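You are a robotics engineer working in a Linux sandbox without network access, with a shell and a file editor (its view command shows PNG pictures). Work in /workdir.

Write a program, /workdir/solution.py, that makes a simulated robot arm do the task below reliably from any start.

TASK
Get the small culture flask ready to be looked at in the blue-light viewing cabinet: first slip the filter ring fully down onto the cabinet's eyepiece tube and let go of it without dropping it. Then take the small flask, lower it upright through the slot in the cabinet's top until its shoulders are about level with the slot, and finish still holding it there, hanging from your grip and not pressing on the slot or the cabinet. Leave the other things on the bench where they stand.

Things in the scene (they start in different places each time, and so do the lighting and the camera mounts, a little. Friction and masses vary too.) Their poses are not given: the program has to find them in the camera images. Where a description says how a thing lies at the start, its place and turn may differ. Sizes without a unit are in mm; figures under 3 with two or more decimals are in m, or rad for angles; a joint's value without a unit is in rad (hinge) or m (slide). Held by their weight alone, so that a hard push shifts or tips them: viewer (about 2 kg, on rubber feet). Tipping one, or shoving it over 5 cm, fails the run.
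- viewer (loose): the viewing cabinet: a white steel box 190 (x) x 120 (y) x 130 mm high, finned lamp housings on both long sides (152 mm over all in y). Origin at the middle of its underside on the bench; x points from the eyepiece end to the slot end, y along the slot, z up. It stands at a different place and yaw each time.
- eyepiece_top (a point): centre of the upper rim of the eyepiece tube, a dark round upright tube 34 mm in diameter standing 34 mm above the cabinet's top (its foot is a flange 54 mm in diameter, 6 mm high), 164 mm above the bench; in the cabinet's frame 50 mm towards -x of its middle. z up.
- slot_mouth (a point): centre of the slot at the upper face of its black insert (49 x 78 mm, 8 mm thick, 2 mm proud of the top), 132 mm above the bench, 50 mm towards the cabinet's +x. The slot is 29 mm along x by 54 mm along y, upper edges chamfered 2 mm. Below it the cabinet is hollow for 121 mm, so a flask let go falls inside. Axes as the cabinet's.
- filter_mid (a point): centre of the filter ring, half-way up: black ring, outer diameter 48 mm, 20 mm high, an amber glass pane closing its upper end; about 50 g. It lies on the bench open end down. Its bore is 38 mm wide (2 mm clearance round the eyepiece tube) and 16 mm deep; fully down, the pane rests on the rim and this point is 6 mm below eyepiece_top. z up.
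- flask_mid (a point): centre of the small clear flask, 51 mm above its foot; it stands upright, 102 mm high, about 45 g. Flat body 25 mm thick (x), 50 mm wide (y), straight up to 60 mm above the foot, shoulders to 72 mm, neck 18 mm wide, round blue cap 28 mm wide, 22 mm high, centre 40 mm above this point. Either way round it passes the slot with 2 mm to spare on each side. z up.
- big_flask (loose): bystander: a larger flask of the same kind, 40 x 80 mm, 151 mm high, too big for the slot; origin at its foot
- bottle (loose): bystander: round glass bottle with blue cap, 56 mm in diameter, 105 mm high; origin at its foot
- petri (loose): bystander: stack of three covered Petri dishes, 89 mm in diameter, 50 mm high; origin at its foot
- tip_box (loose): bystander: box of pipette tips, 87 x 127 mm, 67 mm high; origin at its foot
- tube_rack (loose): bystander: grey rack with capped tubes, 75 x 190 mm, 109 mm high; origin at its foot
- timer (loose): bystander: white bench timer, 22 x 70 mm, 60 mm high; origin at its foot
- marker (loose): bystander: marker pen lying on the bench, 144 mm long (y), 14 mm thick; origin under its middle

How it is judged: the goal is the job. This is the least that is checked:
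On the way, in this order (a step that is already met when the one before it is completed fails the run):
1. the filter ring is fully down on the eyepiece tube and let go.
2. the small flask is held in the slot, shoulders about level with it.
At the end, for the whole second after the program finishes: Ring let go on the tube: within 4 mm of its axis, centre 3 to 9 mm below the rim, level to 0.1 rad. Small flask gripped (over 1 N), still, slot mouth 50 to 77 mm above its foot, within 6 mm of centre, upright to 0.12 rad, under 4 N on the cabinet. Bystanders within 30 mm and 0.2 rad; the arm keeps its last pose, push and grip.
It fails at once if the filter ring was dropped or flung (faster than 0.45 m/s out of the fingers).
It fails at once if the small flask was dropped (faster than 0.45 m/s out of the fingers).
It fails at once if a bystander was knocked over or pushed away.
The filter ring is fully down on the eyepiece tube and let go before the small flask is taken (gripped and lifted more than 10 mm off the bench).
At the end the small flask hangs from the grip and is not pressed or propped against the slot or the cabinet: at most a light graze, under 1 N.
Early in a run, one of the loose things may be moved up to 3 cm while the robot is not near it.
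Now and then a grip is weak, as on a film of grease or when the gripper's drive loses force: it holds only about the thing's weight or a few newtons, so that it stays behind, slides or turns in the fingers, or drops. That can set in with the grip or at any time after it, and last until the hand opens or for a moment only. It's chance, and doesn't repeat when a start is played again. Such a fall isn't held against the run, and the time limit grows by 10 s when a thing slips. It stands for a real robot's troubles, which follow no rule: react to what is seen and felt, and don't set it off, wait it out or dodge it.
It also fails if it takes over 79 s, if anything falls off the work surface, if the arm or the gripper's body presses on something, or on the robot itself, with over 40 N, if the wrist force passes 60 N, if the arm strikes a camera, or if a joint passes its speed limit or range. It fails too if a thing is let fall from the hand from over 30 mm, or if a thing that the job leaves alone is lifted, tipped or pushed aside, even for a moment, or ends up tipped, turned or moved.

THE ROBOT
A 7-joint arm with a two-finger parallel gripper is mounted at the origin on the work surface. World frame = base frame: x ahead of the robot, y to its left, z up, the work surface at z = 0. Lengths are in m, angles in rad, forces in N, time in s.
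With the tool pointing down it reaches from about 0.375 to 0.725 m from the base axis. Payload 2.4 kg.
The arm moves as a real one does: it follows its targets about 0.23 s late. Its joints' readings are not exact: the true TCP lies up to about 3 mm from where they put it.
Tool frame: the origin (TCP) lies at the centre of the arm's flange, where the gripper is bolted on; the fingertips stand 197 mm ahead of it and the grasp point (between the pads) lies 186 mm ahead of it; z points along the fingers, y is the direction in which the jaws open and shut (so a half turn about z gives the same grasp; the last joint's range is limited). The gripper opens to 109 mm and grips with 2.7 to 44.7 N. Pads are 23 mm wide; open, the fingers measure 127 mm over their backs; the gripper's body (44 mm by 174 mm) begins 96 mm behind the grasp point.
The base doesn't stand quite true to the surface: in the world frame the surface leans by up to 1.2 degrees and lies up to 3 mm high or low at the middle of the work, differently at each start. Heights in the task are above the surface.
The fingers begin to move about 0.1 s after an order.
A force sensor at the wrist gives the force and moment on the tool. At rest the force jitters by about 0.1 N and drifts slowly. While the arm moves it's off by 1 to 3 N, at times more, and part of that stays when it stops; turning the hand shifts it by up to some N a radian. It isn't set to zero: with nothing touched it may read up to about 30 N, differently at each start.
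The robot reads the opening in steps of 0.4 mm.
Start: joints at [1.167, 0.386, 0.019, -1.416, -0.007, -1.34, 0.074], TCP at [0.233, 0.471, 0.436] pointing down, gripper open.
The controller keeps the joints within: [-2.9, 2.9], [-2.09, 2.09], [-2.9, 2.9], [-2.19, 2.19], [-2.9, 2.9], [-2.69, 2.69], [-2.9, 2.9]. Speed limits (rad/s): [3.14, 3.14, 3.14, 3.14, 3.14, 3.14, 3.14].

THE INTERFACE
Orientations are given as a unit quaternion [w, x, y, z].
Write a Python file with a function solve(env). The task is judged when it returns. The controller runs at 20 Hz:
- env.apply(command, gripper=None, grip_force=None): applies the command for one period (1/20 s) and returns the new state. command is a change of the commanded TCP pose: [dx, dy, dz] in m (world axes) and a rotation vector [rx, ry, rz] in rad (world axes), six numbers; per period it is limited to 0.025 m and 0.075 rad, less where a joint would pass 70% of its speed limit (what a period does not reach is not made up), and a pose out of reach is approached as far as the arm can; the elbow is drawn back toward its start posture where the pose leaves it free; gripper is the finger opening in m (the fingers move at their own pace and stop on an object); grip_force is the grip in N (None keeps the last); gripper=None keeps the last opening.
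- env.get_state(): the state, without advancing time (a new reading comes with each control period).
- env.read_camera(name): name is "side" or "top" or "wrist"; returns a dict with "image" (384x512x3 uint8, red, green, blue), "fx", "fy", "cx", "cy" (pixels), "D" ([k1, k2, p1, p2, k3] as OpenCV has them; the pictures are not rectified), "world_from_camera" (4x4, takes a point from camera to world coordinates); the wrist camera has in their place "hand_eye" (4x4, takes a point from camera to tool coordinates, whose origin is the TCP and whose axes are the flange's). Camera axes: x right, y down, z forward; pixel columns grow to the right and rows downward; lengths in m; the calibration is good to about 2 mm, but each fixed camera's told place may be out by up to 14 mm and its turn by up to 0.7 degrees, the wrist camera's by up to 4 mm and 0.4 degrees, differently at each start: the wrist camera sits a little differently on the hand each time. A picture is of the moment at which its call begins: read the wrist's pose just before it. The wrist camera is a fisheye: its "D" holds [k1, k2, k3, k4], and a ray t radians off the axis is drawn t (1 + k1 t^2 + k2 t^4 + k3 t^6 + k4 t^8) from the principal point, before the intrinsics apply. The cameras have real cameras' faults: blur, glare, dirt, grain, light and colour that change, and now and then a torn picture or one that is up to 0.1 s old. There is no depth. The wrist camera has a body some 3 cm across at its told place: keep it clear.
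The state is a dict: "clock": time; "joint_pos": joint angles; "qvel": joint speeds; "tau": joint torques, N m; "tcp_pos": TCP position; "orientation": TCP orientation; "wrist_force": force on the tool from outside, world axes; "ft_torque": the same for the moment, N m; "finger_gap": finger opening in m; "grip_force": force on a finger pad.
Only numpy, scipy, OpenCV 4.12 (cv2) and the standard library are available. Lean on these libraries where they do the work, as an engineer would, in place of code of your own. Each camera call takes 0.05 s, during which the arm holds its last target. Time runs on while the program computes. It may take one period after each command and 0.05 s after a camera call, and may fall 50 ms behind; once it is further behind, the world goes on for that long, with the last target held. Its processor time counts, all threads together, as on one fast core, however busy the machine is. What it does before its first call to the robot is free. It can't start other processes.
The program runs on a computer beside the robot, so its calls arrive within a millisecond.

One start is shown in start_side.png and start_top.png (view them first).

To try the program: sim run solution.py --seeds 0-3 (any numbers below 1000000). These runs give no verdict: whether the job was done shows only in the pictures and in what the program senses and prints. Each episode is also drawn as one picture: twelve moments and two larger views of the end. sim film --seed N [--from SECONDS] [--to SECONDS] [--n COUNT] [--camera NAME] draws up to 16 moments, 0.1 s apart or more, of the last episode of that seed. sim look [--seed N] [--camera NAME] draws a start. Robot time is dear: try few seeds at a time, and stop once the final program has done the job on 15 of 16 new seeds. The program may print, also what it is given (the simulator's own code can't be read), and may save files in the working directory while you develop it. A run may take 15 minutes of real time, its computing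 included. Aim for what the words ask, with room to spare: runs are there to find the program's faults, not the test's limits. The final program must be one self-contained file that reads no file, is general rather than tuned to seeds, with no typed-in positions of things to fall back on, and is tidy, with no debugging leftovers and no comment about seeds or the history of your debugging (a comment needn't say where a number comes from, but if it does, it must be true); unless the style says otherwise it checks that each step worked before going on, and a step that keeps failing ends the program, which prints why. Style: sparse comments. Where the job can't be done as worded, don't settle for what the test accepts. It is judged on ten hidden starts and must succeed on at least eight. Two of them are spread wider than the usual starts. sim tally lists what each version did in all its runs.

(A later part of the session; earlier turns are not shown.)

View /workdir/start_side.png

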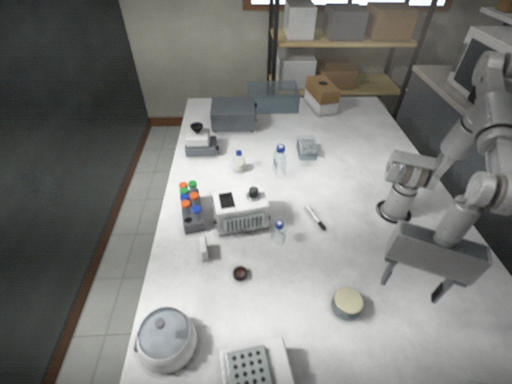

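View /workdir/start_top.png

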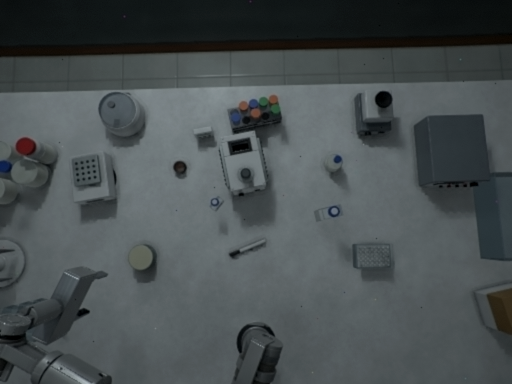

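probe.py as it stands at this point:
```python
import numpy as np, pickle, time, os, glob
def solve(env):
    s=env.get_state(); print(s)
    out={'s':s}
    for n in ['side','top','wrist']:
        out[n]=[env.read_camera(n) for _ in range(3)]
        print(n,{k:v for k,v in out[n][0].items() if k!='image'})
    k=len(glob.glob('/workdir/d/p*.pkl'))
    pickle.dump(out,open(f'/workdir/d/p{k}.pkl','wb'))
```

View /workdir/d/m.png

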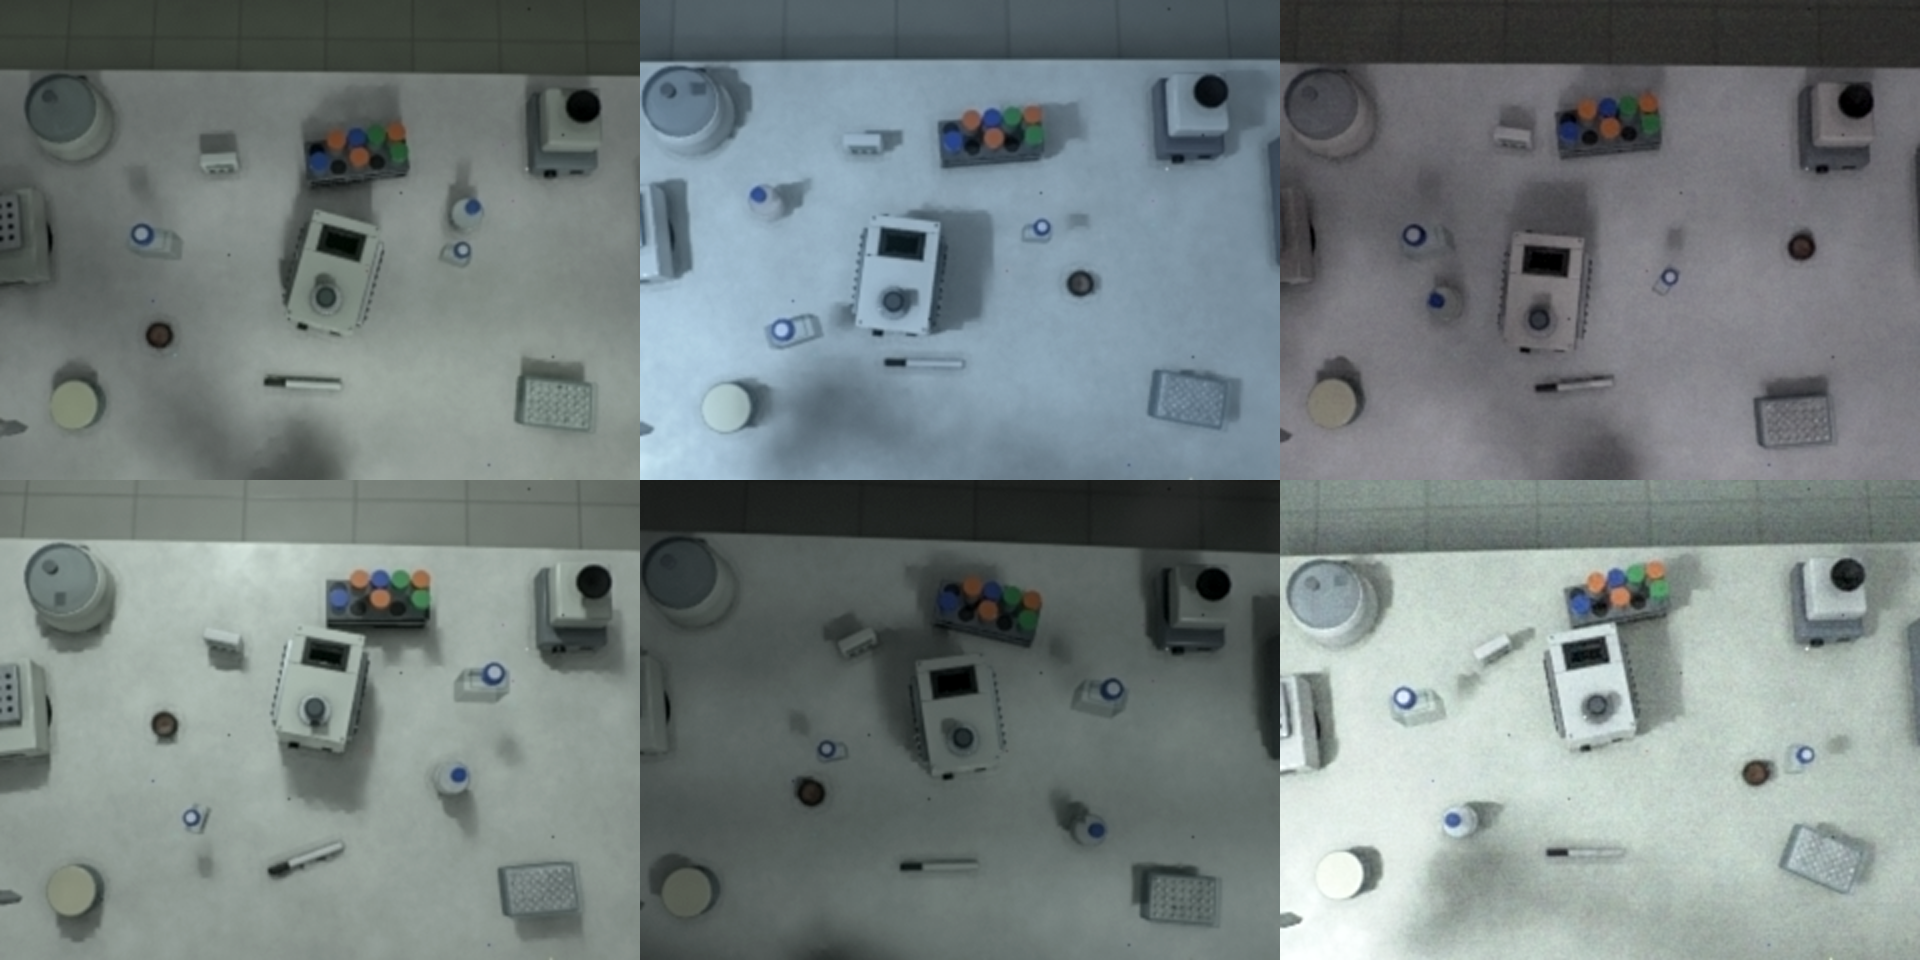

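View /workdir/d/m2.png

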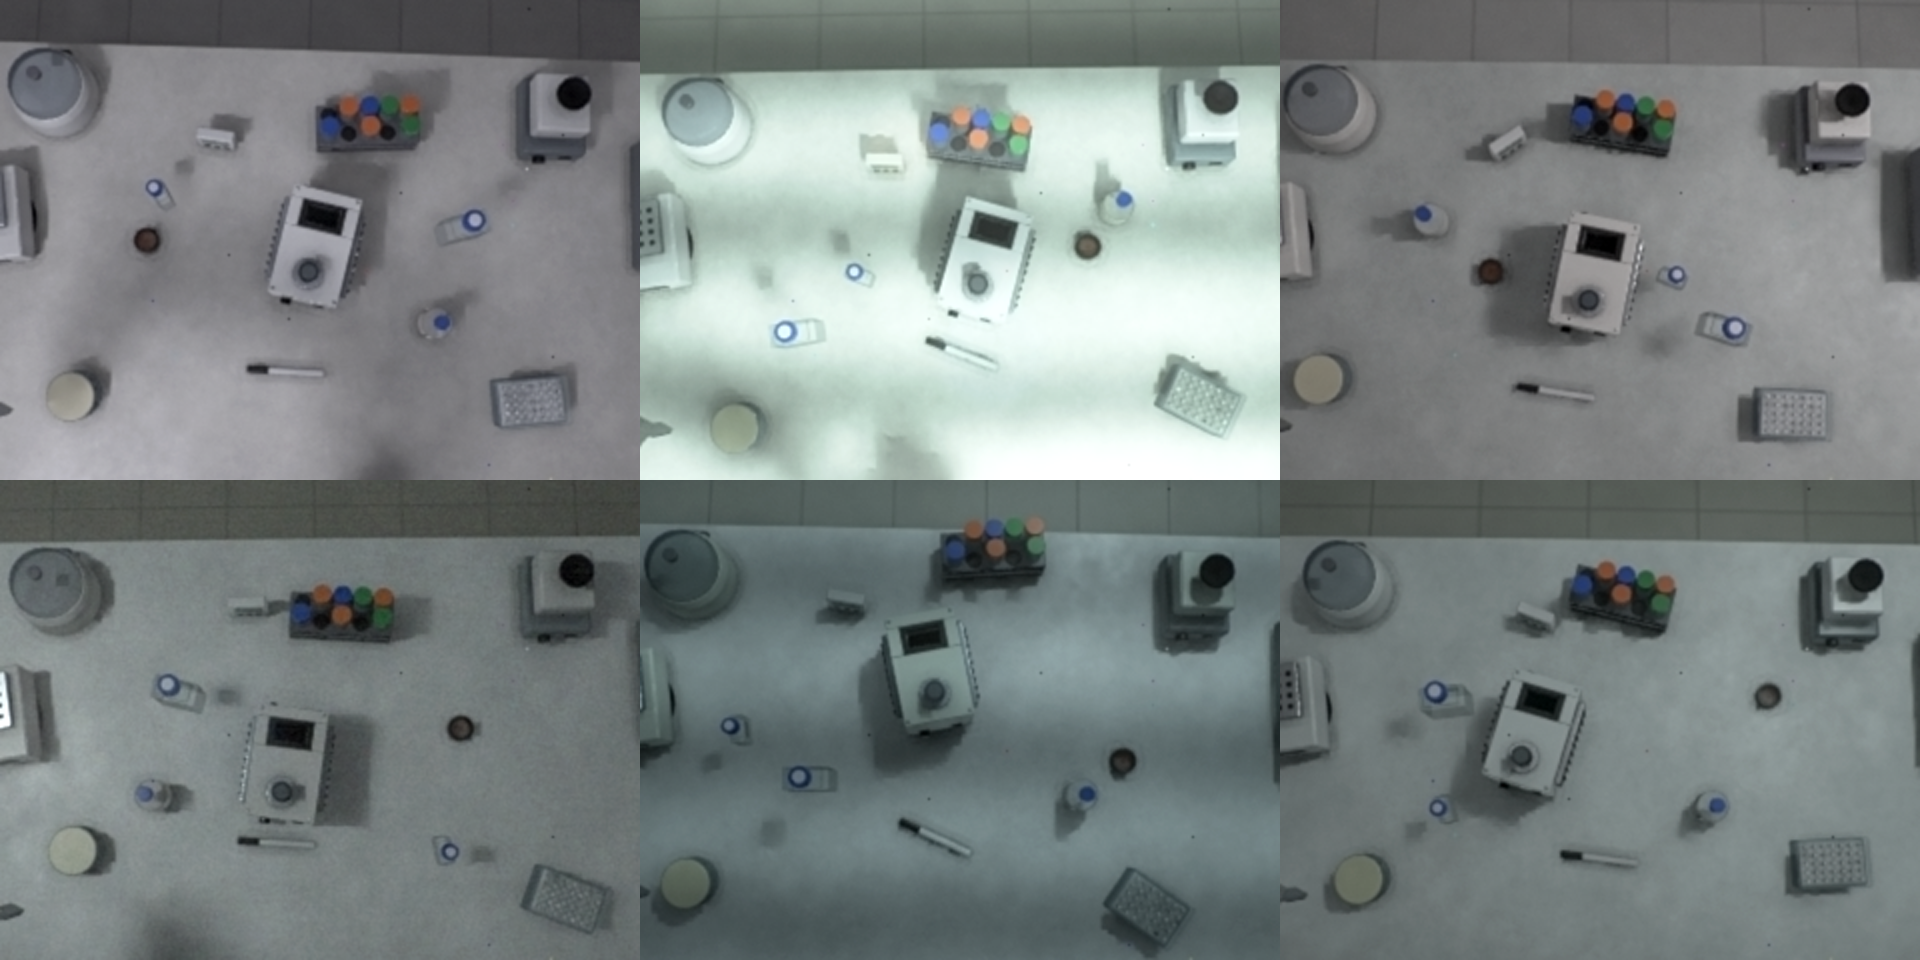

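```bash
cd /workdir; cat > probe.py <<'E'
import numpy as np, pickle, time, os, glob, cv2
from scipy.spatial.transform import Rotation as Rot
def down(yaw): return Rot.from_euler('z',yaw)*Rot.from_euler('x',np.pi)
def rot(s): return Rot.from_quat(np.roll(s['orientation'],-1))
def solve(env):
    s=env.get_state(); log=[]; shots=[]
    cmd=[s['tcp_pos'].copy(),rot(s)]
    def step(d,**k):
        s=env.apply(d,**k); log.append((dict(s),cmd[0].copy(),cmd[1].as_quat())); return s
    def move(p,yaw,v=0.3,**k):
        p0,R0=cmd; dp=np.array(p)-p0; dr=(down(yaw)*R0.inv()).as_rotvec()
        n=int(max(np.linalg.norm(dp)/v,np.linalg.norm(dr)/1.2)*1.5*20)+4
        u=np.linspace(0,1,n+1); u=u*u*(3-2*u)
        for a,b in zip(u,u[1:]):
            cmd[0]=p0+dp*b; cmd[1]=Rot.from_rotvec(dr*b)*R0
            step(np.r_[dp,dr]*(b-a),**k)
        for _ in range(14): s=step(np.zeros(6))
        print(np.round(p,3),yaw,'err',np.round((s['tcp_pos']-p)*1e3,1),np.round((rot(s)*down(yaw).inv()).as_rotvec(),4),np.round(s['joint_pos'],2),np.round(s['wrist_force'],1))
    def snap(n='wrist',k=2):
        for _ in range(k):
            s=env.get_state(); c=env.read_camera(n); c['s']=s; c['name']=n; shots.append(c)
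    snap('top',3); snap('side',3)
    c=shots[0]
    def loc(u,v,z):
        x=cv2.undistortPoints(np.array([[[u/2.5,v/2.5]]]),np.array([[c['fx'],0,c['cx']],[0,c['fy'],c['cy']],[0,0,1]]),c['D'])[0,0]
        T=c['world_from_camera']; d=T[:3,:3]@np.r_[x,1]; return T[:3,3]+d*(z-T[2,3])/d[2]
    fl=loc(525,455,.1); ring=loc(821,474,.02); slot=loc(730,474,.132); eye=loc(711,545,.164); print(fl,ring,slot,eye)
    move([.42,.2,.44],0); snap()
    move([fl[0]-.06,fl[1],.38],0); snap()
    move([fl[0],fl[1],.33],0); snap()
    move([fl[0],fl[1],.33],1.5); snap()
    move([fl[0],fl[1],.28],1.5); snap()
    move([fl[0],fl[1],.39],1.5)
    move([slot[0]-.06,slot[1],.39],0); snap()
    move([eye[0],eye[1],.39],0); snap()
    move([slot[0],slot[1],.39],1.5); snap()
    move([slot[0],slot[1],.39],1.5,gripper=0.028); snap()
    move([slot[0],slot[1],.39],1.5,gripper=0.0); snap()
    move([ring[0]-.04,ring[1],.39],0,gripper=0.07); snap()
    move([ring[0],ring[1],.39],-1.5); snap()
    pickle.dump((shots,log),open(f'/workdir/d/q0.pkl','wb'))
E
time sim run probe.py --seeds 0; python3 -c "
import pickle,cv2,numpy as np
sh,log=pickle.load(open('d/q0.pkl','rb'))
w=[cv2.resize(c['image'][110:270,170:340,::-1],None,fx=3.7,fy=3.7,interpolation=cv2.INTER_CUBIC) for c in sh[6::2]]
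print(len(w))
cv2.imwrite('d/m.png',np.vstack([np.hstack(w[i:i+3]) for i in (0,3)]))
w.append(w[0])
cv2.imwrite('d/m2.png',np.vstack([np.hstack(w[i:i+3]) for i in (6,9)]))"
```

View /workdir/d/m.png

View /workdir/d/m2.png

```text
seed 0: ran (27.3 s)
  peaks (forces smoothed over 0.04 s; joint_speed as a share of its limit): {'wrist_N': 1.29, 'joint_speed': 0.34}
  printed:
    [0.58764599 0.14373536 0.1       ] [ 0.56623808 -0.27771437  0.02      ] [ 0.55293323 -0.13351876  0.132     ] [ 0.45750383 -0.10364516  0.164     ]
    [0.42 0.2  0.44] 0 err [2.2 0.6 2.5] [-0.0035 -0.0041  0.0017] [ 0.69  0.31 -0.23 -1.54  0.07 -1.31  0.45] [  5.7   4.5 -11.5]
    [0.528 0.144 0.38 ] 0 err [2.3 0.6 2.3] [-0.0034 -0.004   0.0017] [ 0.41  0.49 -0.12 -1.42  0.06 -1.23  0.28] [  5.9   4.8 -11.7]
    [0.588 0.144 0.33 ] 0 err [ 2.3 -0.9  2.8] [-0.0032 -0.0045 -0.0017] [ 0.32  0.63 -0.04 -1.31  0.02 -1.19  0.28] [  5.8   4.9 -11.6]
    [0.588 0.144 0.33 ] 1.5 err [ 1.9 -1.6  3.3] [ 0.0035 -0.0042 -0.0025] [ 0.16  0.6   0.22 -1.37 -0.13 -1.19 -1.1 ] [  2.4   6.9 -11.6]
    [0.588 0.144 0.28 ] 1.5 err [ 2.  -1.5  2.4] [ 0.0034 -0.003  -0.0026] [ 0.2   0.65  0.15 -1.42 -0.1  -1.07 -1.12] [  2.2   7.1 -11.4]
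    [0.588 0.144 0.39 ] 1.5 err [ 2.3 -1.4  2.3] [ 0.0036 -0.0033 -0.0026] [ 0.22  0.57  0.13 -1.24 -0.07 -1.33 -1.15] [  2.1   6.9 -11.7]
    [ 0.493 -0.134  0.39 ] 0 err [ 2.6 -0.4  2.6] [-0.0033 -0.0037 -0.0002] [-0.06  0.43 -0.2  -1.5   0.08 -1.21 -0.27] [  5.6   5.4 -11.5]
    [ 0.458 -0.104  0.39 ] 0 err [ 2.5 -1.   2.5] [-0.0034 -0.0037 -0.0014] [-0.04  0.33 -0.15 -1.64  0.05 -1.17 -0.2 ] [  5.8   4.5 -11.4]
    [ 0.553 -0.134  0.39 ] 1.5 err [ 2.3 -1.6  2.6] [ 0.0035 -0.0039 -0.0028] [-0.28  0.49  0.16 -1.38 -0.07 -1.28 -1.61] [  2.3   7.1 -11.6]
    [ 0.553 -0.134  0.39 ] 1.5 err [ 2.3 -1.4  2.6] [ 0.0036 -0.0037 -0.0027] [-0.25  0.49  0.13 -1.37 -0.06 -1.28 -1.63] [  2.5   6.9 -11.4]
    [ 0.553 -0.134  0.39 ] 1.5 err [ 2.3 -1.4  2.6] [ 0.0036 -0.0036 -0.0027] [-0.24  0.49  0.1  -1.36 -0.05 -1.28 -1.63] [  2.5   6.9 -11.4]
    [ 0.526 -0.278  0.39 ] 0 err [ 2.7 -1.6  2.2] [-0.003  -0.003  -0.0028] [-0.36  0.59 -0.13 -1.23  0.07 -1.32 -0.48] [  5.5   4.8 -11.1]
    [ 0.566 -0.278  0.39 ] -1.5 err [ 3.2 -1.8  1.7] [-0.0049  0.0021 -0.0025] [-0.32  0.68 -0.17 -1.07  0.1  -1.39  1.04] [  3.8   1.5 -11.4]
seed 0 drawn, picture: /workdir/pics/film_2_0.png
1 run
12

real	0m31.048s
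user	0m0.032s
sys	0m0.004s
```

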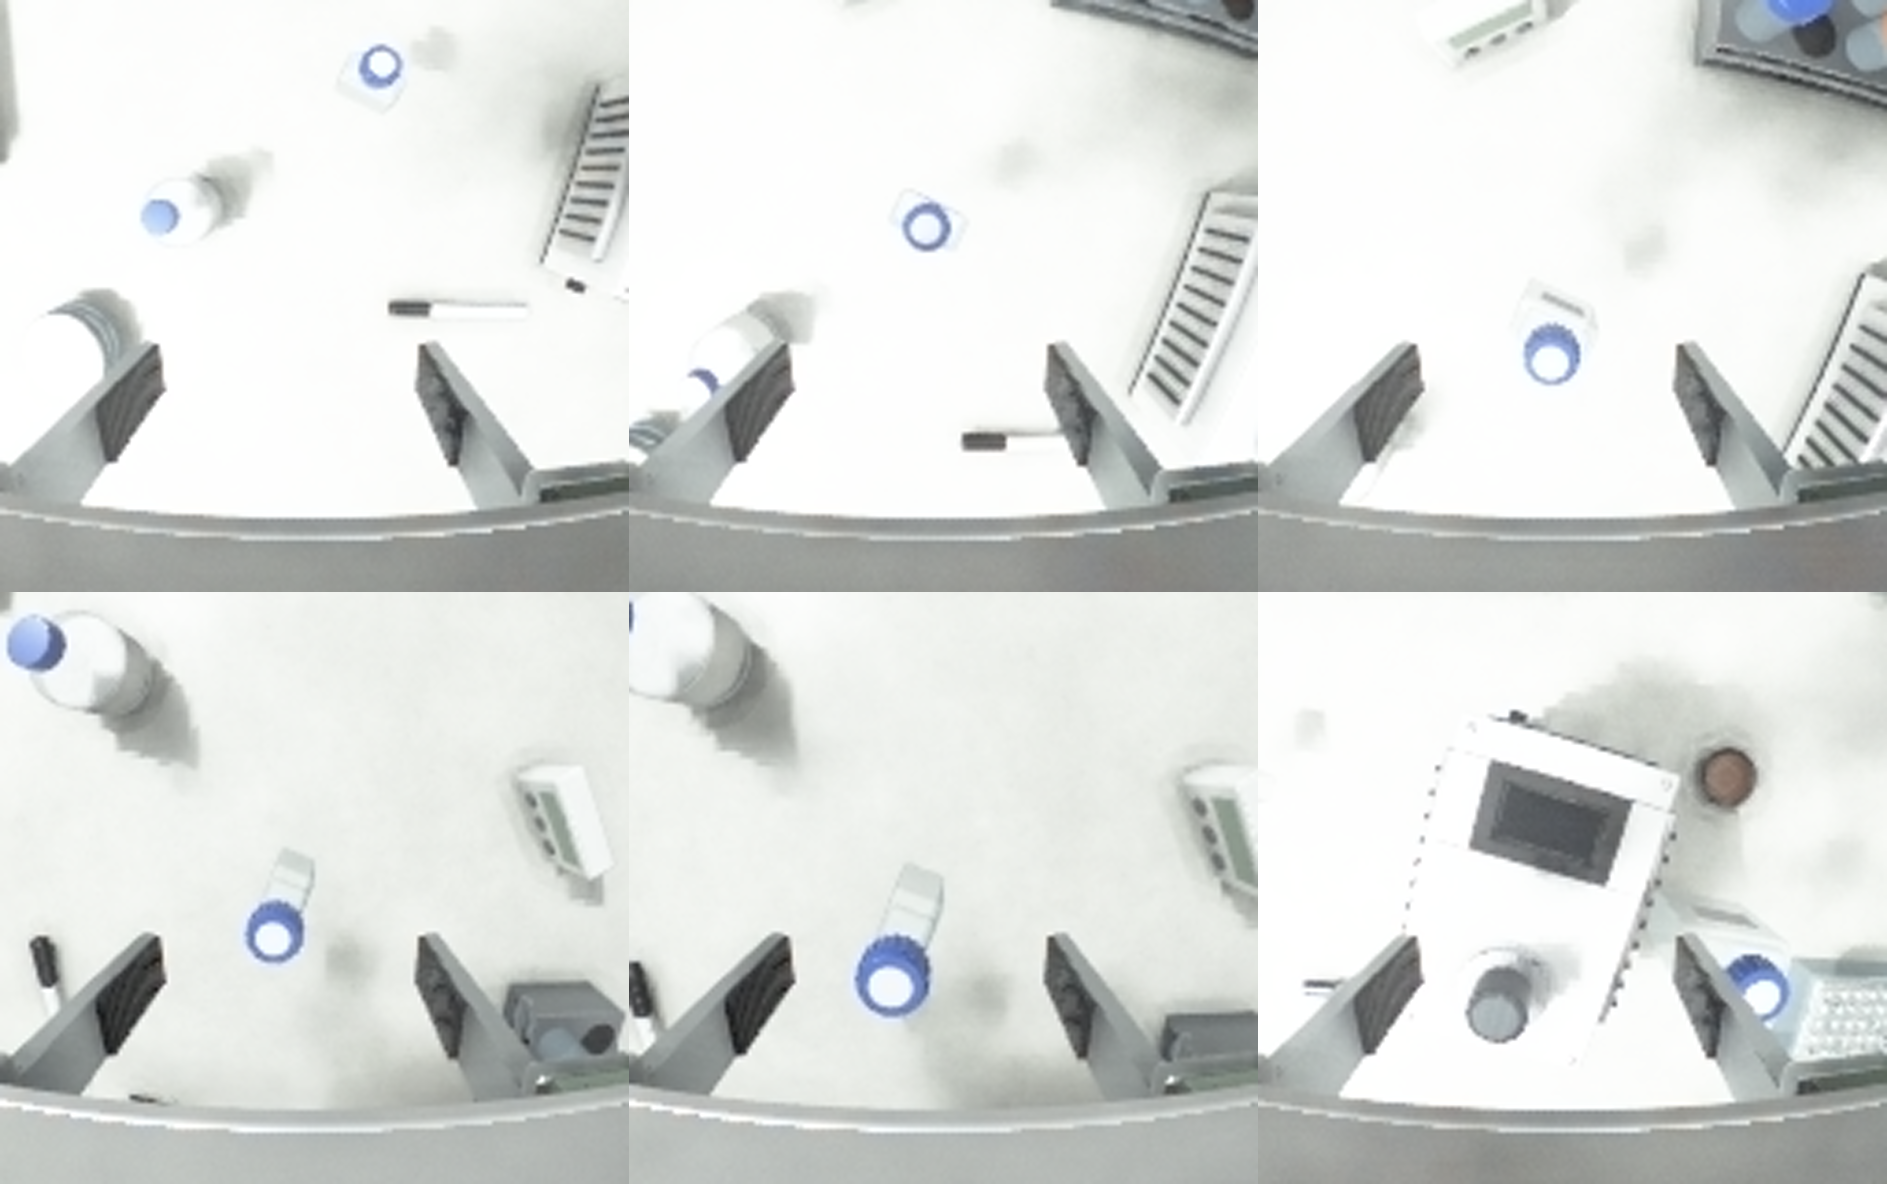

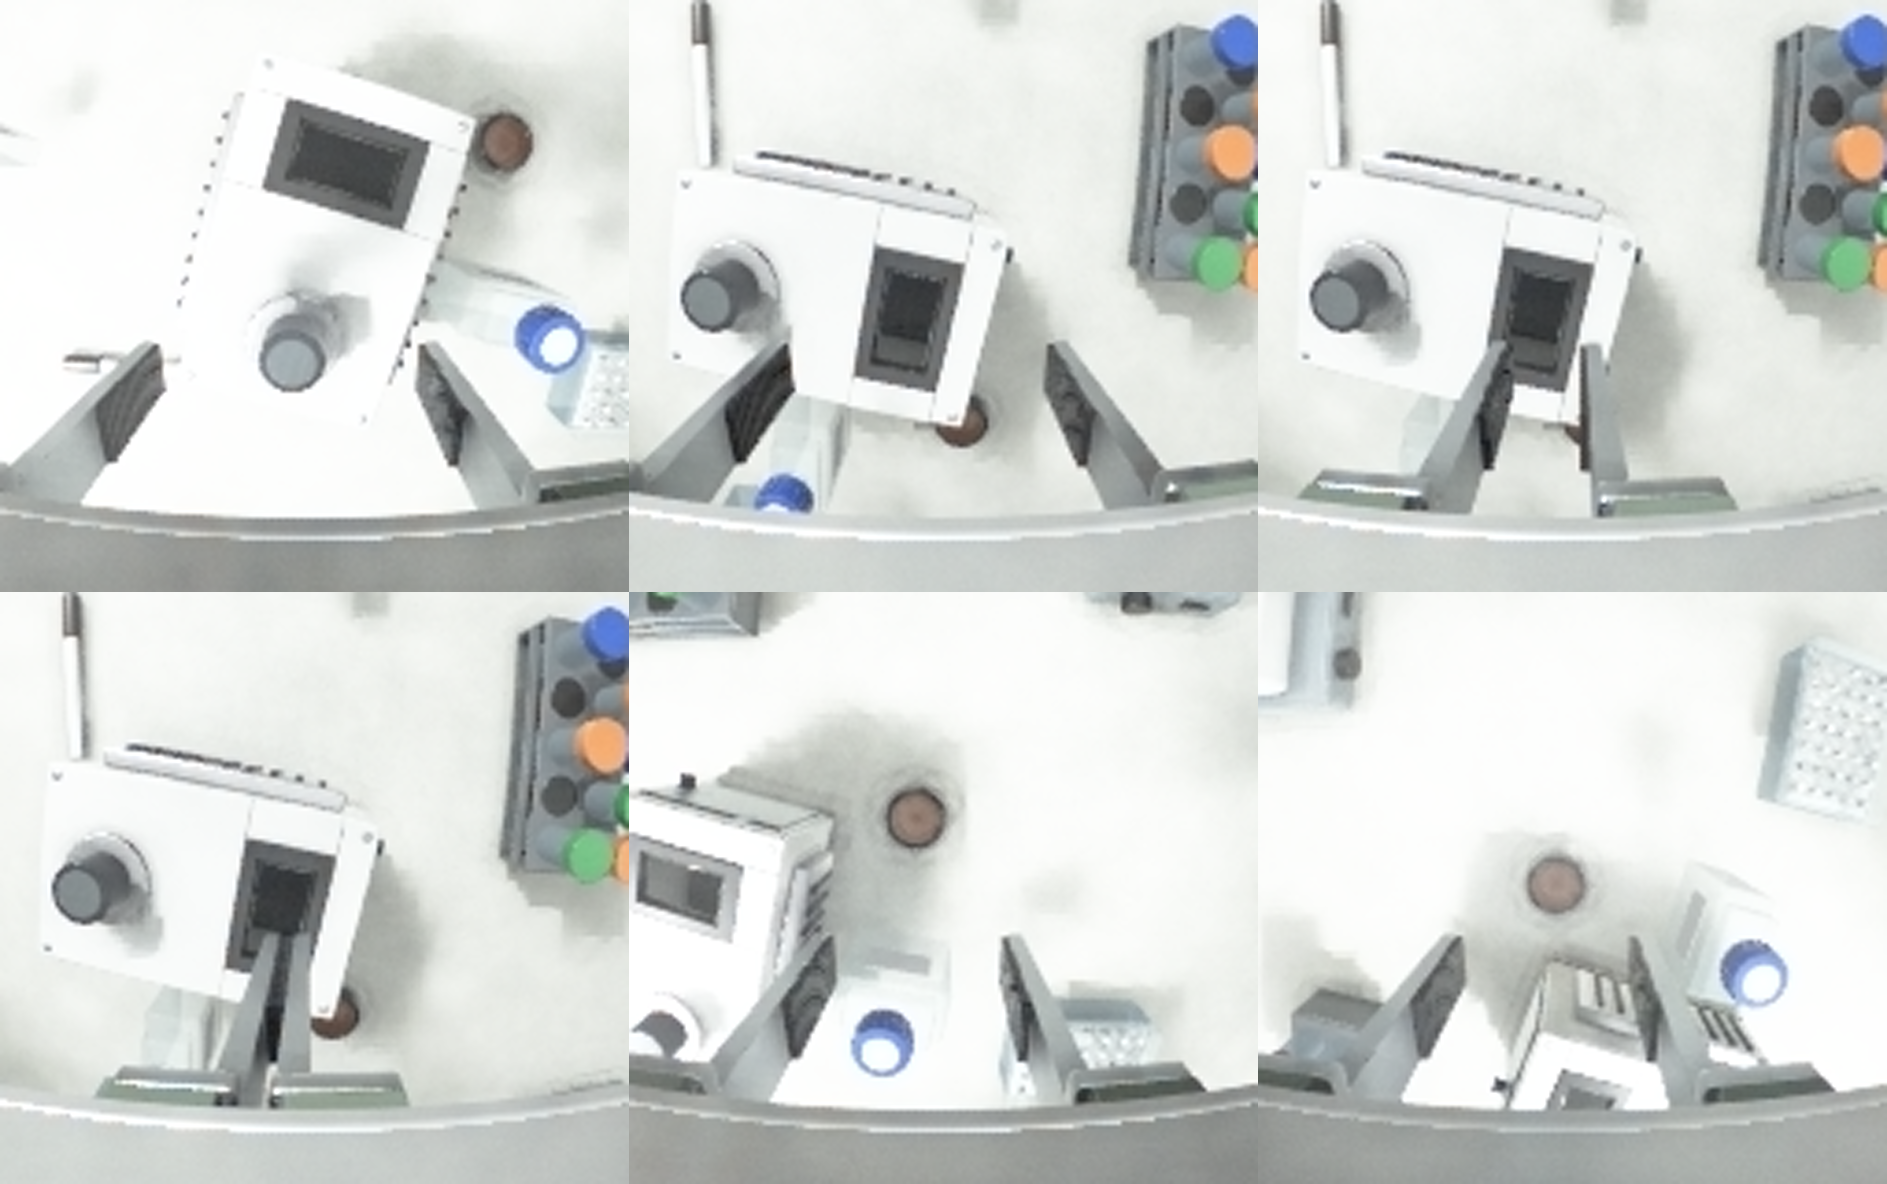

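```bash
cd /workdir; python3 -c "
import pickle,numpy as np
np.set_printoptions(precision=2,suppress=True,linewidth=200)
sh,log=pickle.load(open('d/q0.pkl','rb'))
for s,p,q in log[60:200]: print('%.2f'%s['clock'],p*1e3,(s['tcp_pos']-p)*1e3,s['wrist_force'],s['ft_torque']*100)
for s,p,q in log:
  if 0.001<s['finger_gap']<0.108 and s['clock']<23: print(s['clock'],s['finger_gap'],s['grip_force'])
"
```

View /workdir/pics/film_2_0.png

```text
3.45 [487.92 164.5  402.14] [-35.36  17.77  23.62] [  5.09   5.07 -10.54] [  8.26 -14.34  -3.4 ]
3.50 [496.88 159.81 397.15] [-36.22  18.35  24.14] [  6.22   5.48 -12.27] [  8.2  -14.57  -3.54]
3.55 [505.19 155.47 392.52] [-36.02  18.34  24.07] [  6.1    4.11 -12.41] [  7.88 -15.02  -3.93]
3.60 [512.57 151.61 388.4 ] [-34.72  17.71  23.37] [  4.89   5.07 -12.73] [  6.38 -15.15  -3.05]
3.65 [518.77 148.37 384.95] [-32.2   16.48  22.02] [  4.99   4.84 -12.17] [  6.75 -14.88  -4.39]
3.70 [523.53 145.89 382.3 ] [-28.33  14.66  20.02] [  6.25   4.44 -11.44] [  7.99 -21.82  -3.33]
3.75 [526.57 144.3  380.6 ] [-23.68  12.04  17.4 ] [  5.83   4.91 -12.  ] [  6.77 -16.54  -3.64]
3.80 [527.65 143.74 380.  ] [-17.83   8.49  14.06] [  6.43   4.52 -11.23] [  6.8  -17.96  -4.07]
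3.85 [527.65 143.74 380.  ] [-11.84   4.43  10.75] [  6.7    4.77 -11.53] [  6.86 -17.62  -3.26]
3.90 [527.65 143.74 380.  ] [-7.04  0.64  8.21] [  6.81   2.72 -12.59] [ -9.05 -22.65  -3.65]
3.95 [527.65 143.74 380.  ] [-3.99 -0.59  6.37] [  6.     4.8  -11.95] [  2.78 -17.87  -3.3 ]
4.00 [527.65 143.74 380.  ] [-1.88 -1.06  5.09] [  5.3    5.25 -11.79] [  5.8  -16.78  -3.82]
4.05 [527.65 143.74 380.  ] [-0.45 -1.38  4.29] [  5.91   4.88 -11.67] [  6.37 -17.31  -4.06]
4.10 [527.65 143.74 380.  ] [ 0.49 -1.48  3.77] [  5.85   4.69 -11.62] [  6.77 -16.76  -3.89]
4.15 [527.65 143.74 380.  ] [ 1.08 -1.43  3.42] [  5.72   4.87 -11.6 ] [  6.83 -16.39  -3.93]
4.20 [527.65 143.74 380.  ] [ 1.42 -1.22  3.2 ] [  5.89   4.82 -11.34] [  6.93 -16.08  -3.24]
4.25 [527.65 143.74 380.  ] [ 1.58 -0.84  3.04] [  5.91   4.69 -11.34] [  5.94 -16.85  -3.78]
4.30 [527.65 143.74 380.  ] [ 1.65 -0.22  2.89] [  5.94   4.72 -11.48] [  6.09 -16.13  -3.71]
4.35 [527.65 143.74 380.  ] [1.66 0.63 2.75] [  5.72   4.43 -11.94] [  5.44 -15.84  -4.09]
4.40 [527.65 143.74 380.  ] [1.68 1.5  2.56] [  5.09   6.   -11.7 ] [ 15.41 -14.49  -3.81]
4.45 [527.65 143.74 380.  ] [2.01 1.09 2.46] [  5.93   5.14 -11.87] [  7.28 -16.15  -3.72]
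4.50 [527.65 143.74 380.  ] [2.35 0.6  2.33] [  5.92   4.82 -11.67] [  6.21 -16.25  -4.1 ]
4.65 [529.04 143.74 378.84] [ 1.68 -0.29  3.11] [  5.91   4.98 -11.62] [  6.33 -16.    -3.94]
4.70 [532.88 143.74 375.64] [-2.09 -0.53  6.06] [  5.45   4.91 -11.48] [  6.87 -15.34  -3.2 ]
4.75 [538.6  143.74 370.87] [-7.57 -0.79 10.73] [  5.51   4.64 -11.22] [  7.25 -15.48  -3.47]
4.80 [545.68 143.74 364.97] [-14.11  -1.23  16.25] [  5.49   4.91 -11.35] [  8.14 -15.46  -3.92]
4.85 [553.57 143.74 358.4 ] [-20.33  -1.66  21.01] [  4.77   4.08 -11.67] [ 5.24 -7.03 -4.34]
4.90 [561.73 143.74 351.6 ] [-24.48  -1.65  24.85] [  5.71   4.43 -10.86] [  6.5  -12.11  -4.02]
4.95 [569.61 143.74 345.03] [-27.15  -1.53  27.35] [  5.78   5.03 -11.18] [  6.97 -14.01  -4.28]
5.00 [576.69 143.74 339.13] [-28.04  -1.44  28.22] [  6.17   4.33 -11.23] [  7.08 -13.97  -3.32]
5.05 [582.42 143.74 334.36] [-27.09  -1.39  27.39] [  5.54   4.52 -11.76] [  7.19 -15.6   -4.06]
5.10 [586.25 143.74 331.16] [-24.13  -1.41  24.83] [  4.6    5.07 -12.6 ] [  6.76 -14.99  -4.18]
5.15 [587.65 143.74 330.  ] [-18.81  -1.41  20.41] [  3.9    4.28 -12.83] [  6.56 -15.43  -3.5 ]
5.20 [587.65 143.74 330.  ] [-12.81  -1.46  15.46] [  6.21   3.97 -12.55] [  6.8  -19.12  -3.9 ]
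5.25 [587.65 143.74 330.  ] [-8.27 -1.63 11.41] [  6.03   3.54 -11.56] [  7.03 -18.93  -3.91]
5.30 [587.65 143.74 330.  ] [-4.85 -1.92  8.46] [  6.56   4.71 -12.25] [  8.01 -19.36  -3.79]
5.35 [587.65 143.74 330.  ] [-2.41 -2.22  6.5 ] [  6.06   5.08 -11.14] [  7.19 -17.39  -3.36]
5.40 [587.65 143.74 330.  ] [-0.72 -2.44  5.23] [  5.56   5.26 -12.23] [  6.31 -17.87  -3.51]
5.45 [587.65 143.74 330.  ] [ 0.38 -2.45  4.42] [  5.69   4.68 -11.39] [  5.99 -17.01  -3.88]
5.50 [587.65 143.74 330.  ] [ 1.07 -2.26  3.88] [  5.48   4.61 -11.72] [  6.49 -16.46  -3.67]
5.55 [587.65 143.74 330.  ] [ 1.46 -1.9   3.53] [  5.84   4.82 -11.08] [  6.41 -16.39  -4.  ]
5.60 [587.65 143.74 330.  ] [ 1.64 -1.33  3.29] [  5.55   4.68 -11.5 ] [  6.5  -16.17  -4.1 ]
5.65 [587.65 143.74 330.  ] [ 1.69 -0.6   3.1 ] [  5.27   5.38 -11.27] [ 10.42 -14.71  -3.62]
5.70 [587.65 143.74 330.  ] [ 1.83 -0.53  2.99] [  5.58   4.87 -11.55] [  7.5 -16.4  -4.3]
5.75 [587.65 143.74 330.  ] [ 2.01 -0.72  2.93] [  5.89   4.63 -11.49] [  6.55 -16.1   -3.59]
5.80 [587.65 143.74 330.  ] [ 2.17 -0.83  2.84] [  5.79   4.9  -11.59] [  6.47 -15.7   -4.06]
5.85 [587.65 143.74 330.  ] [ 2.32 -0.9   2.76] [  5.8    4.85 -11.64] [  7.67 -15.71  -4.24]
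6.00 [587.65 143.74 330.  ] [ 2.71 -1.1   2.55] [  6.1    4.98 -11.36] [  7.16 -16.5   -4.04]
6.05 [587.65 143.74 330.  ] [ 2.79 -1.14  2.51] [  5.71   4.83 -11.45] [  6.47 -16.07  -3.89]
6.10 [587.65 143.74 330.  ] [ 2.9  -1.15  2.45] [  5.81   5.23 -11.46] [  6.91 -16.27  -3.62]
6.15 [587.65 143.74 330.  ] [ 3.03 -1.13  2.36] [  5.95   4.99 -11.46] [  7.15 -18.28  -4.  ]
6.20 [587.65 143.74 330.  ] [ 3.04 -1.14  2.03] [  5.82   4.89 -11.29] [  6.41 -17.    -3.98]
6.25 [587.65 143.74 330.  ] [ 3.   -1.17  1.54] [  5.36   4.77 -11.43] [  6.66 -16.36  -4.26]
6.30 [587.65 143.74 330.  ] [ 2.92 -1.19  1.18] [  5.25   4.62 -11.59] [  7.34 -16.    -4.32]
6.35 [587.65 143.74 330.  ] [ 2.83 -1.23  1.18] [  5.59   5.03 -11.14] [  7.11 -17.57  -4.7 ]
6.40 [587.65 143.74 330.  ] [ 2.78 -1.27  1.32] [  5.55   5.   -11.79] [  6.88 -16.74  -4.26]
6.45 [587.65 143.74 330.  ] [ 2.77 -1.29  1.41] [  5.57   5.4  -11.62] [  8.   -17.05  -4.7 ]
6.50 [587.65 143.74 330.  ] [ 2.75 -1.31  1.43] [  4.95   5.1  -11.71] [  7.1  -16.41  -4.56]
6.55 [587.65 143.74 330.  ] [ 2.75 -1.32  1.45] [  4.86   4.71 -11.71] [  8.38 -16.8   -4.61]
6.60 [587.65 143.74 330.  ] [ 2.75 -1.32  1.45] [  5.29   4.98 -11.62] [  7.95 -17.4   -4.91]
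6.65 [587.65 143.74 330.  ] [ 2.75 -1.33  1.44] [  6.04   5.3  -11.73] [  8.68 -17.74  -4.88]
6.70 [587.65 143.74 330.  ] [ 2.75 -1.35  1.44] [  6.51   5.55 -11.04] [  9.59 -18.87  -5.11]
6.75 [587.65 143.74 330.  ] [ 2.76 -1.36  1.44] [  5.44   5.52 -11.29] [  9.26 -17.14  -5.02]
6.80 [587.65 143.74 330.  ] [ 2.76 -1.37  1.44] [  5.     5.57 -11.68] [  9.65 -17.56  -5.73]
6.85 [587.65 143.74 330.  ] [ 2.76 -1.38  1.43] [  6.06   5.78 -10.81] [ 10.33 -18.83  -6.12]
6.90 [587.65 143.74 330.  ] [ 2.76 -1.39  1.42] [  4.66   5.86 -10.17] [ 10.32 -18.61  -5.69]
6.95 [587.65 143.74 330.  ] [ 2.76 -1.4   1.43] [  4.73   6.11 -11.02] [ 10.35 -18.12  -5.54]
7.00 [587.65 143.74 330.  ] [ 2.76 -1.41  1.43] [  4.91   6.41 -11.3 ] [ 10.39 -18.33  -6.48]
7.05 [587.65 143.74 330.  ] [ 2.77 -1.41  1.43] [  4.84   5.81 -10.95] [ 11.53 -18.79  -6.18]
7.10 [587.65 143.74 330.  ] [ 2.76 -1.42  1.43] [  4.9    6.85 -10.9 ] [ 12.38 -18.92  -6.58]
7.15 [587.65 143.74 330.  ] [ 2.76 -1.42  1.43] [  4.94   7.05 -10.61] [ 11.58 -19.34  -6.34]
7.20 [587.65 143.74 330.  ] [ 2.77 -1.42  1.44] [  4.15   6.76 -11.42] [ 13.76 -19.75  -6.73]
7.25 [587.65 143.74 330.  ] [ 2.78 -1.43  1.45] [  4.     6.96 -12.27] [ 12.69 -19.58  -7.15]
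7.30 [587.65 143.74 330.  ] [ 2.79 -1.43  1.45] [  4.09   6.61 -11.81] [ 13.17 -19.57  -6.92]
7.35 [587.65 143.74 330.  ] [ 2.8  -1.43  1.46] [  4.69   6.82 -10.84] [ 14.03 -20.14  -6.92]
7.40 [587.65 143.74 330.  ] [ 2.82 -1.43  1.46] [  3.7    7.13 -10.67] [ 14.71 -20.44  -7.14]
7.45 [587.65 143.74 330.  ] [ 2.85 -1.42  1.47] [  3.51   7.66 -11.51] [ 14.98 -19.92  -7.53]
7.50 [587.65 143.74 330.  ] [ 2.87 -1.42  1.48] [  3.47   7.16 -11.23] [ 16.87 -19.79  -7.66]
7.55 [587.65 143.74 330.  ] [ 2.9  -1.4   1.49] [  3.95   7.29 -11.63] [ 17.1  -19.26  -7.36]
7.60 [587.65 143.74 330.  ] [ 2.91 -1.41  1.5 ] [  3.35   7.19 -11.94] [ 16.66 -20.07  -7.41]
7.65 [587.65 143.74 330.  ] [ 2.9  -1.41  1.51] [  2.66   6.67 -11.64] [ 17.3  -19.07  -6.87]
7.70 [587.65 143.74 330.  ] [ 2.91 -1.41  1.52] [  2.93   7.36 -11.99] [ 17.91 -19.14  -7.39]
7.75 [587.65 143.74 330.  ] [ 2.91 -1.42  1.54] [  2.4    7.2  -11.31] [ 18.09 -19.23  -7.14]
7.80 [587.65 143.74 330.  ] [ 2.9  -1.42  1.53] [  3.07   7.51 -11.42] [ 18.17 -18.86  -7.11]
7.85 [587.65 143.74 330.  ] [ 2.9  -1.42  1.54] [  3.11   7.1  -11.28] [ 19.03 -19.15  -7.  ]
7.90 [587.65 143.74 330.  ] [ 2.91 -1.43  1.55] [  2.63   7.64 -11.17] [ 19.24 -18.41  -7.34]
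7.95 [587.65 143.74 330.  ] [ 2.91 -1.43  1.55] [  2.34   7.18 -11.31] [ 19.47 -17.68  -6.62]
8.00 [587.65 143.74 330.  ] [ 2.91 -1.43  1.56] [  2.11   6.92 -11.44] [ 19.76 -17.24  -6.97]
8.05 [587.65 143.74 330.  ] [ 2.91 -1.44  1.56] [  2.51   7.41 -11.9 ] [ 20.11 -18.45  -7.08]
8.10 [587.65 143.74 330.  ] [ 2.89 -1.43  1.57] [  2.66   7.31 -11.23] [ 20.58 -18.57  -7.34]
8.15 [587.65 143.74 330.  ] [ 2.88 -1.68  1.55] [  2.13   6.92 -11.47] [ 19.96 -18.75  -6.38]
8.20 [587.65 143.74 330.  ] [ 2.76 -2.06  1.55] [  2.21   7.01 -11.47] [ 18.5  -17.45  -6.53]
8.25 [587.65 143.74 330.  ] [ 2.58 -2.26  1.56] [  2.37   6.63 -11.28] [ 19.24 -17.65  -6.61]
8.30 [587.65 143.74 330.  ] [ 2.34 -2.31  1.54] [  2.57   6.87 -11.47] [ 19.51 -17.58  -6.77]
8.35 [587.65 143.74 330.  ] [ 2.09 -2.29  1.48] [  2.05   6.57 -11.04] [ 19.17 -17.91  -7.01]
8.40 [587.65 143.74 330.  ] [ 1.87 -2.2   1.52] [  2.18   6.78 -11.43] [ 20.41 -16.6   -7.21]
8.45 [587.65 143.74 330.  ] [ 1.84 -2.07  1.79] [  2.12   7.04 -11.21] [ 19.92 -17.48  -6.99]
8.50 [587.65 143.74 330.  ] [ 1.9  -1.93  2.12] [  2.53   7.11 -11.52] [ 20.54 -17.96  -7.35]
8.55 [587.65 143.74 330.  ] [ 1.93 -1.79  2.44] [  2.32   6.99 -11.67] [ 20.17 -17.49  -6.98]
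8.60 [587.65 143.74 330.  ] [ 1.94 -1.69  2.73] [  2.43   6.87 -11.64] [ 19.44 -18.19  -7.17]
8.65 [587.65 143.74 330.  ] [ 1.94 -1.61  3.01] [  2.38   6.53 -11.83] [ 19.72 -17.82  -6.84]
8.70 [587.65 143.74 330.  ] [ 1.94 -1.56  3.27] [  2.38   6.87 -11.55] [ 20.24 -17.71  -7.19]
8.85 [587.65 143.74 327.85] [ 1.92 -1.45  6.04] [  2.28   7.12 -11.77] [ 20.02 -17.47  -7.07]
8.90 [587.65 143.74 322.19] [ 1.93 -1.43 11.75] [  2.18   6.95 -11.5 ] [ 19.81 -17.67  -7.  ]
8.95 [587.65 143.74 314.18] [ 2.07 -1.43 19.2 ] [  1.58   6.76 -11.42] [ 19.9  -16.71  -7.1 ]
9.00 [587.65 143.74 305.  ] [ 2.39 -1.44 26.89] [  2.14   6.48 -10.31] [ 19.47 -16.79  -6.78]
9.05 [587.65 143.74 295.82] [ 2.77 -1.4  32.47] [  1.72   6.31 -10.58] [ 19.91 -17.37  -6.56]
9.10 [587.65 143.74 287.81] [ 3.06 -1.26 34.88] [  1.86   6.8  -11.05] [ 19.71 -18.82  -6.93]
9.15 [587.65 143.74 282.15] [ 3.26 -1.13 33.67] [  3.34   7.19 -11.02] [ 22.57 -21.69  -7.08]
9.20 [587.65 143.74 280.  ] [ 3.12 -1.15 28.52] [  2.51   6.26 -12.01] [ 20.29 -16.96  -6.87]
9.25 [587.65 143.74 280.  ] [ 2.99 -1.19 21.67] [  2.46   6.9  -11.56] [ 19.83 -17.77  -7.35]
9.30 [587.65 143.74 280.  ] [ 2.87 -1.22 15.9 ] [  2.25   6.66 -12.41] [ 19.79 -17.46  -6.98]
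9.35 [587.65 143.74 280.  ] [ 2.73 -1.26 11.6 ] [  2.81   6.96 -12.08] [ 20.21 -18.67  -7.02]
9.40 [587.65 143.74 280.  ] [ 2.65 -1.29  8.63] [  1.83   6.84 -11.32] [ 19.92 -17.24  -7.42]
9.45 [587.65 143.74 280.  ] [ 2.59 -1.32  6.64] [  2.33   7.04 -11.41] [ 20.4  -17.62  -6.64]
9.50 [587.65 143.74 280.  ] [ 2.54 -1.34  5.33] [  2.18   6.98 -11.69] [ 19.95 -18.69  -7.66]
9.55 [587.65 143.74 280.  ] [ 2.5  -1.35  4.47] [  2.5    6.96 -11.67] [ 19.68 -17.75  -7.1 ]
9.60 [587.65 143.74 280.  ] [ 2.47 -1.37  3.9 ] [  2.62   6.75 -11.1 ] [ 19.83 -17.05  -6.8 ]
9.65 [587.65 143.74 280.  ] [ 2.44 -1.38  3.52] [  2.42   6.58 -11.29] [ 19.32 -17.38  -7.39]
9.70 [587.65 143.74 280.  ] [ 2.4  -1.4   3.23] [  2.34   6.78 -11.37] [ 19.46 -18.42  -7.02]
9.75 [587.65 143.74 280.  ] [ 2.34 -1.4   2.98] [  2.22   6.59 -11.44] [ 18.77 -18.17  -7.2 ]
9.80 [587.65 143.74 280.  ] [ 2.26 -1.41  2.76] [  2.39   6.97 -11.47] [ 19.55 -18.17  -6.78]
9.85 [587.65 143.74 280.  ] [ 2.14 -1.46  2.57] [  2.51   6.91 -11.11] [ 19.77 -18.17  -6.68]
9.90 [587.65 143.74 280.  ] [ 2.02 -1.48  2.39] [  2.16   7.06 -11.43] [ 19.4  -17.29  -7.13]
10.05 [587.65 143.74 281.6 ] [ 1.69 -1.55  0.35] [  2.2    6.96 -11.5 ] [ 20.12 -17.22  -8.04]
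10.10 [587.65 143.74 286.09] [ 1.63 -1.56 -4.13] [  2.29   6.85 -11.42] [ 20.21 -16.94  -6.92]
10.15 [587.65 143.74 292.99] [  1.77  -1.53 -10.61] [  2.47   7.28 -11.72] [ 20.74 -17.69  -7.42]
10.20 [587.65 143.74 301.81] [  2.03  -1.47 -18.58] [  2.31   7.18 -11.92] [ 19.9  -19.52  -6.76]
10.25 [587.65 143.74 312.07] [  2.13  -1.45 -26.9 ] [  1.45   7.22 -12.33] [ 20.14 -17.62  -7.5 ]
10.30 [587.65 143.74 323.29] [  2.23  -1.44 -33.75] [  2.4    6.58 -11.95] [ 20.45 -18.1   -7.1 ]
10.35 [587.65 143.74 335.  ] [  2.47  -1.4  -38.85] [  2.4    6.07 -12.81] [ 20.45 -18.98  -7.18]
10.40 [587.65 143.74 346.71] [  2.69  -1.35 -42.42] [  1.88   7.52 -11.6 ] [ 20.38 -19.4   -7.58]
10.45 [587.65 143.74 357.93] [  2.87  -1.33 -44.57] [  2.04   7.84 -12.48] [ 20.83 -18.37  -7.75]
10.50 [587.65 143.74 368.19] [  3.04  -1.38 -44.96] [  2.63   6.54 -10.82] [ 19.82 -17.94  -6.79]
10.55 [587.65 143.74 377.01] [  3.2   -1.52 -43.45] [  2.98   6.78 -11.06] [ 20.94 -18.22  -7.33]
10.60 [587.65 143.74 383.91] [  3.34  -1.7  -39.95] [  3.     6.41 -11.37] [ 19.88 -18.42  -6.97]
10.65 [587.65 143.74 388.4 ] [  3.42  -1.89 -34.4 ] [  2.97   6.24 -10.59] [ 19.99 -18.92  -7.65]
10.70 [587.65 143.74 390.  ] [  3.44  -2.04 -26.8 ] [  3.47   6.32 -10.01] [ 20.04 -17.6   -6.49]
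10.75 [587.65 143.74 390.  ] [  3.4   -2.12 -18.88] [  2.15   5.95 -10.28] [ 19.67 -17.85  -7.13]
10.80 [587.65 143.74 390.  ] [  3.29  -2.06 -12.65] [  1.64   5.93 -10.91] [ 19.78 -18.72  -7.68]
18.45 0.105536 0.0
18.5 0.099716 0.0
18.55 0.09312 0.0
18.6 0.085748 0.0
18.65 0.078376 0.0
18.7 0.071004 0.0
18.75 0.06402 0.0
18.8 0.056648 0.0
18.85 0.049276 0.0
18.9 0.041904 0.0
18.95 0.034532 0.0
19.0 0.030264 0.0
19.05 0.028712 0.0
19.1 0.028324 0.0
19.15 0.027936 0.0
19.2 0.027936 0.0
19.35 0.027936 0.0
19.4 0.027936 0.0
19.45 0.024832 0.0
19.5 0.019012 0.0
19.55 0.012028 0.0
19.6 0.005044 0.0
19.65 0.0019399999999999999 0.0
20.45 0.003492 0.0
20.5 0.0097 0.0
20.55 0.016296 0.0
20.6 0.023668 0.0
20.65 0.031039999999999998 0.0
20.7 0.038024 0.0
20.75 0.045396 0.0
20.8 0.052768 0.0
20.85 0.06014 0.0
20.9 0.066348 0.0
20.95 0.068676 0.0
21.0 0.069452 0.0
21.05 0.06984 0.0
21.1 0.06984 0.0
21.15 0.06984 0.0
21.2 0.06984 0.0
21.25 0.06984 0.0
21.3 0.06984 0.0
21.35 0.06984 0.0
21.4 0.06984 0.0
21.45 0.06984 0.0
21.5 0.06984 0.0
21.55 0.06984 0.0
21.6 0.06984 0.0
21.65 0.06984 0.0
21.7 0.06984 0.0
21.75 0.06984 0.0
21.8 0.06984 0.0
21.85 0.06984 0.0
21.9 0.06984 0.0
21.95 0.06984 0.0
22.0 0.06984 0.0
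22.05 0.06984 0.0
22.1 0.06984 0.0
22.15 0.06984 0.0
22.2 0.06984 0.0
22.25 0.06984 0.0
22.3 0.06984 0.0
22.35 0.06984 0.0
22.4 0.06984 0.0
22.45 0.06984 0.0
22.5 0.06984 0.0
22.55 0.06984 0.0
22.6 0.06984 0.0
22.65 0.06984 0.0
22.7 0.06984 0.0
22.75 0.06984 0.0
22.8 0.06984 0.0
22.85 0.06984 0.0
22.9 0.06984 0.0
22.95 0.06984 0.0
```

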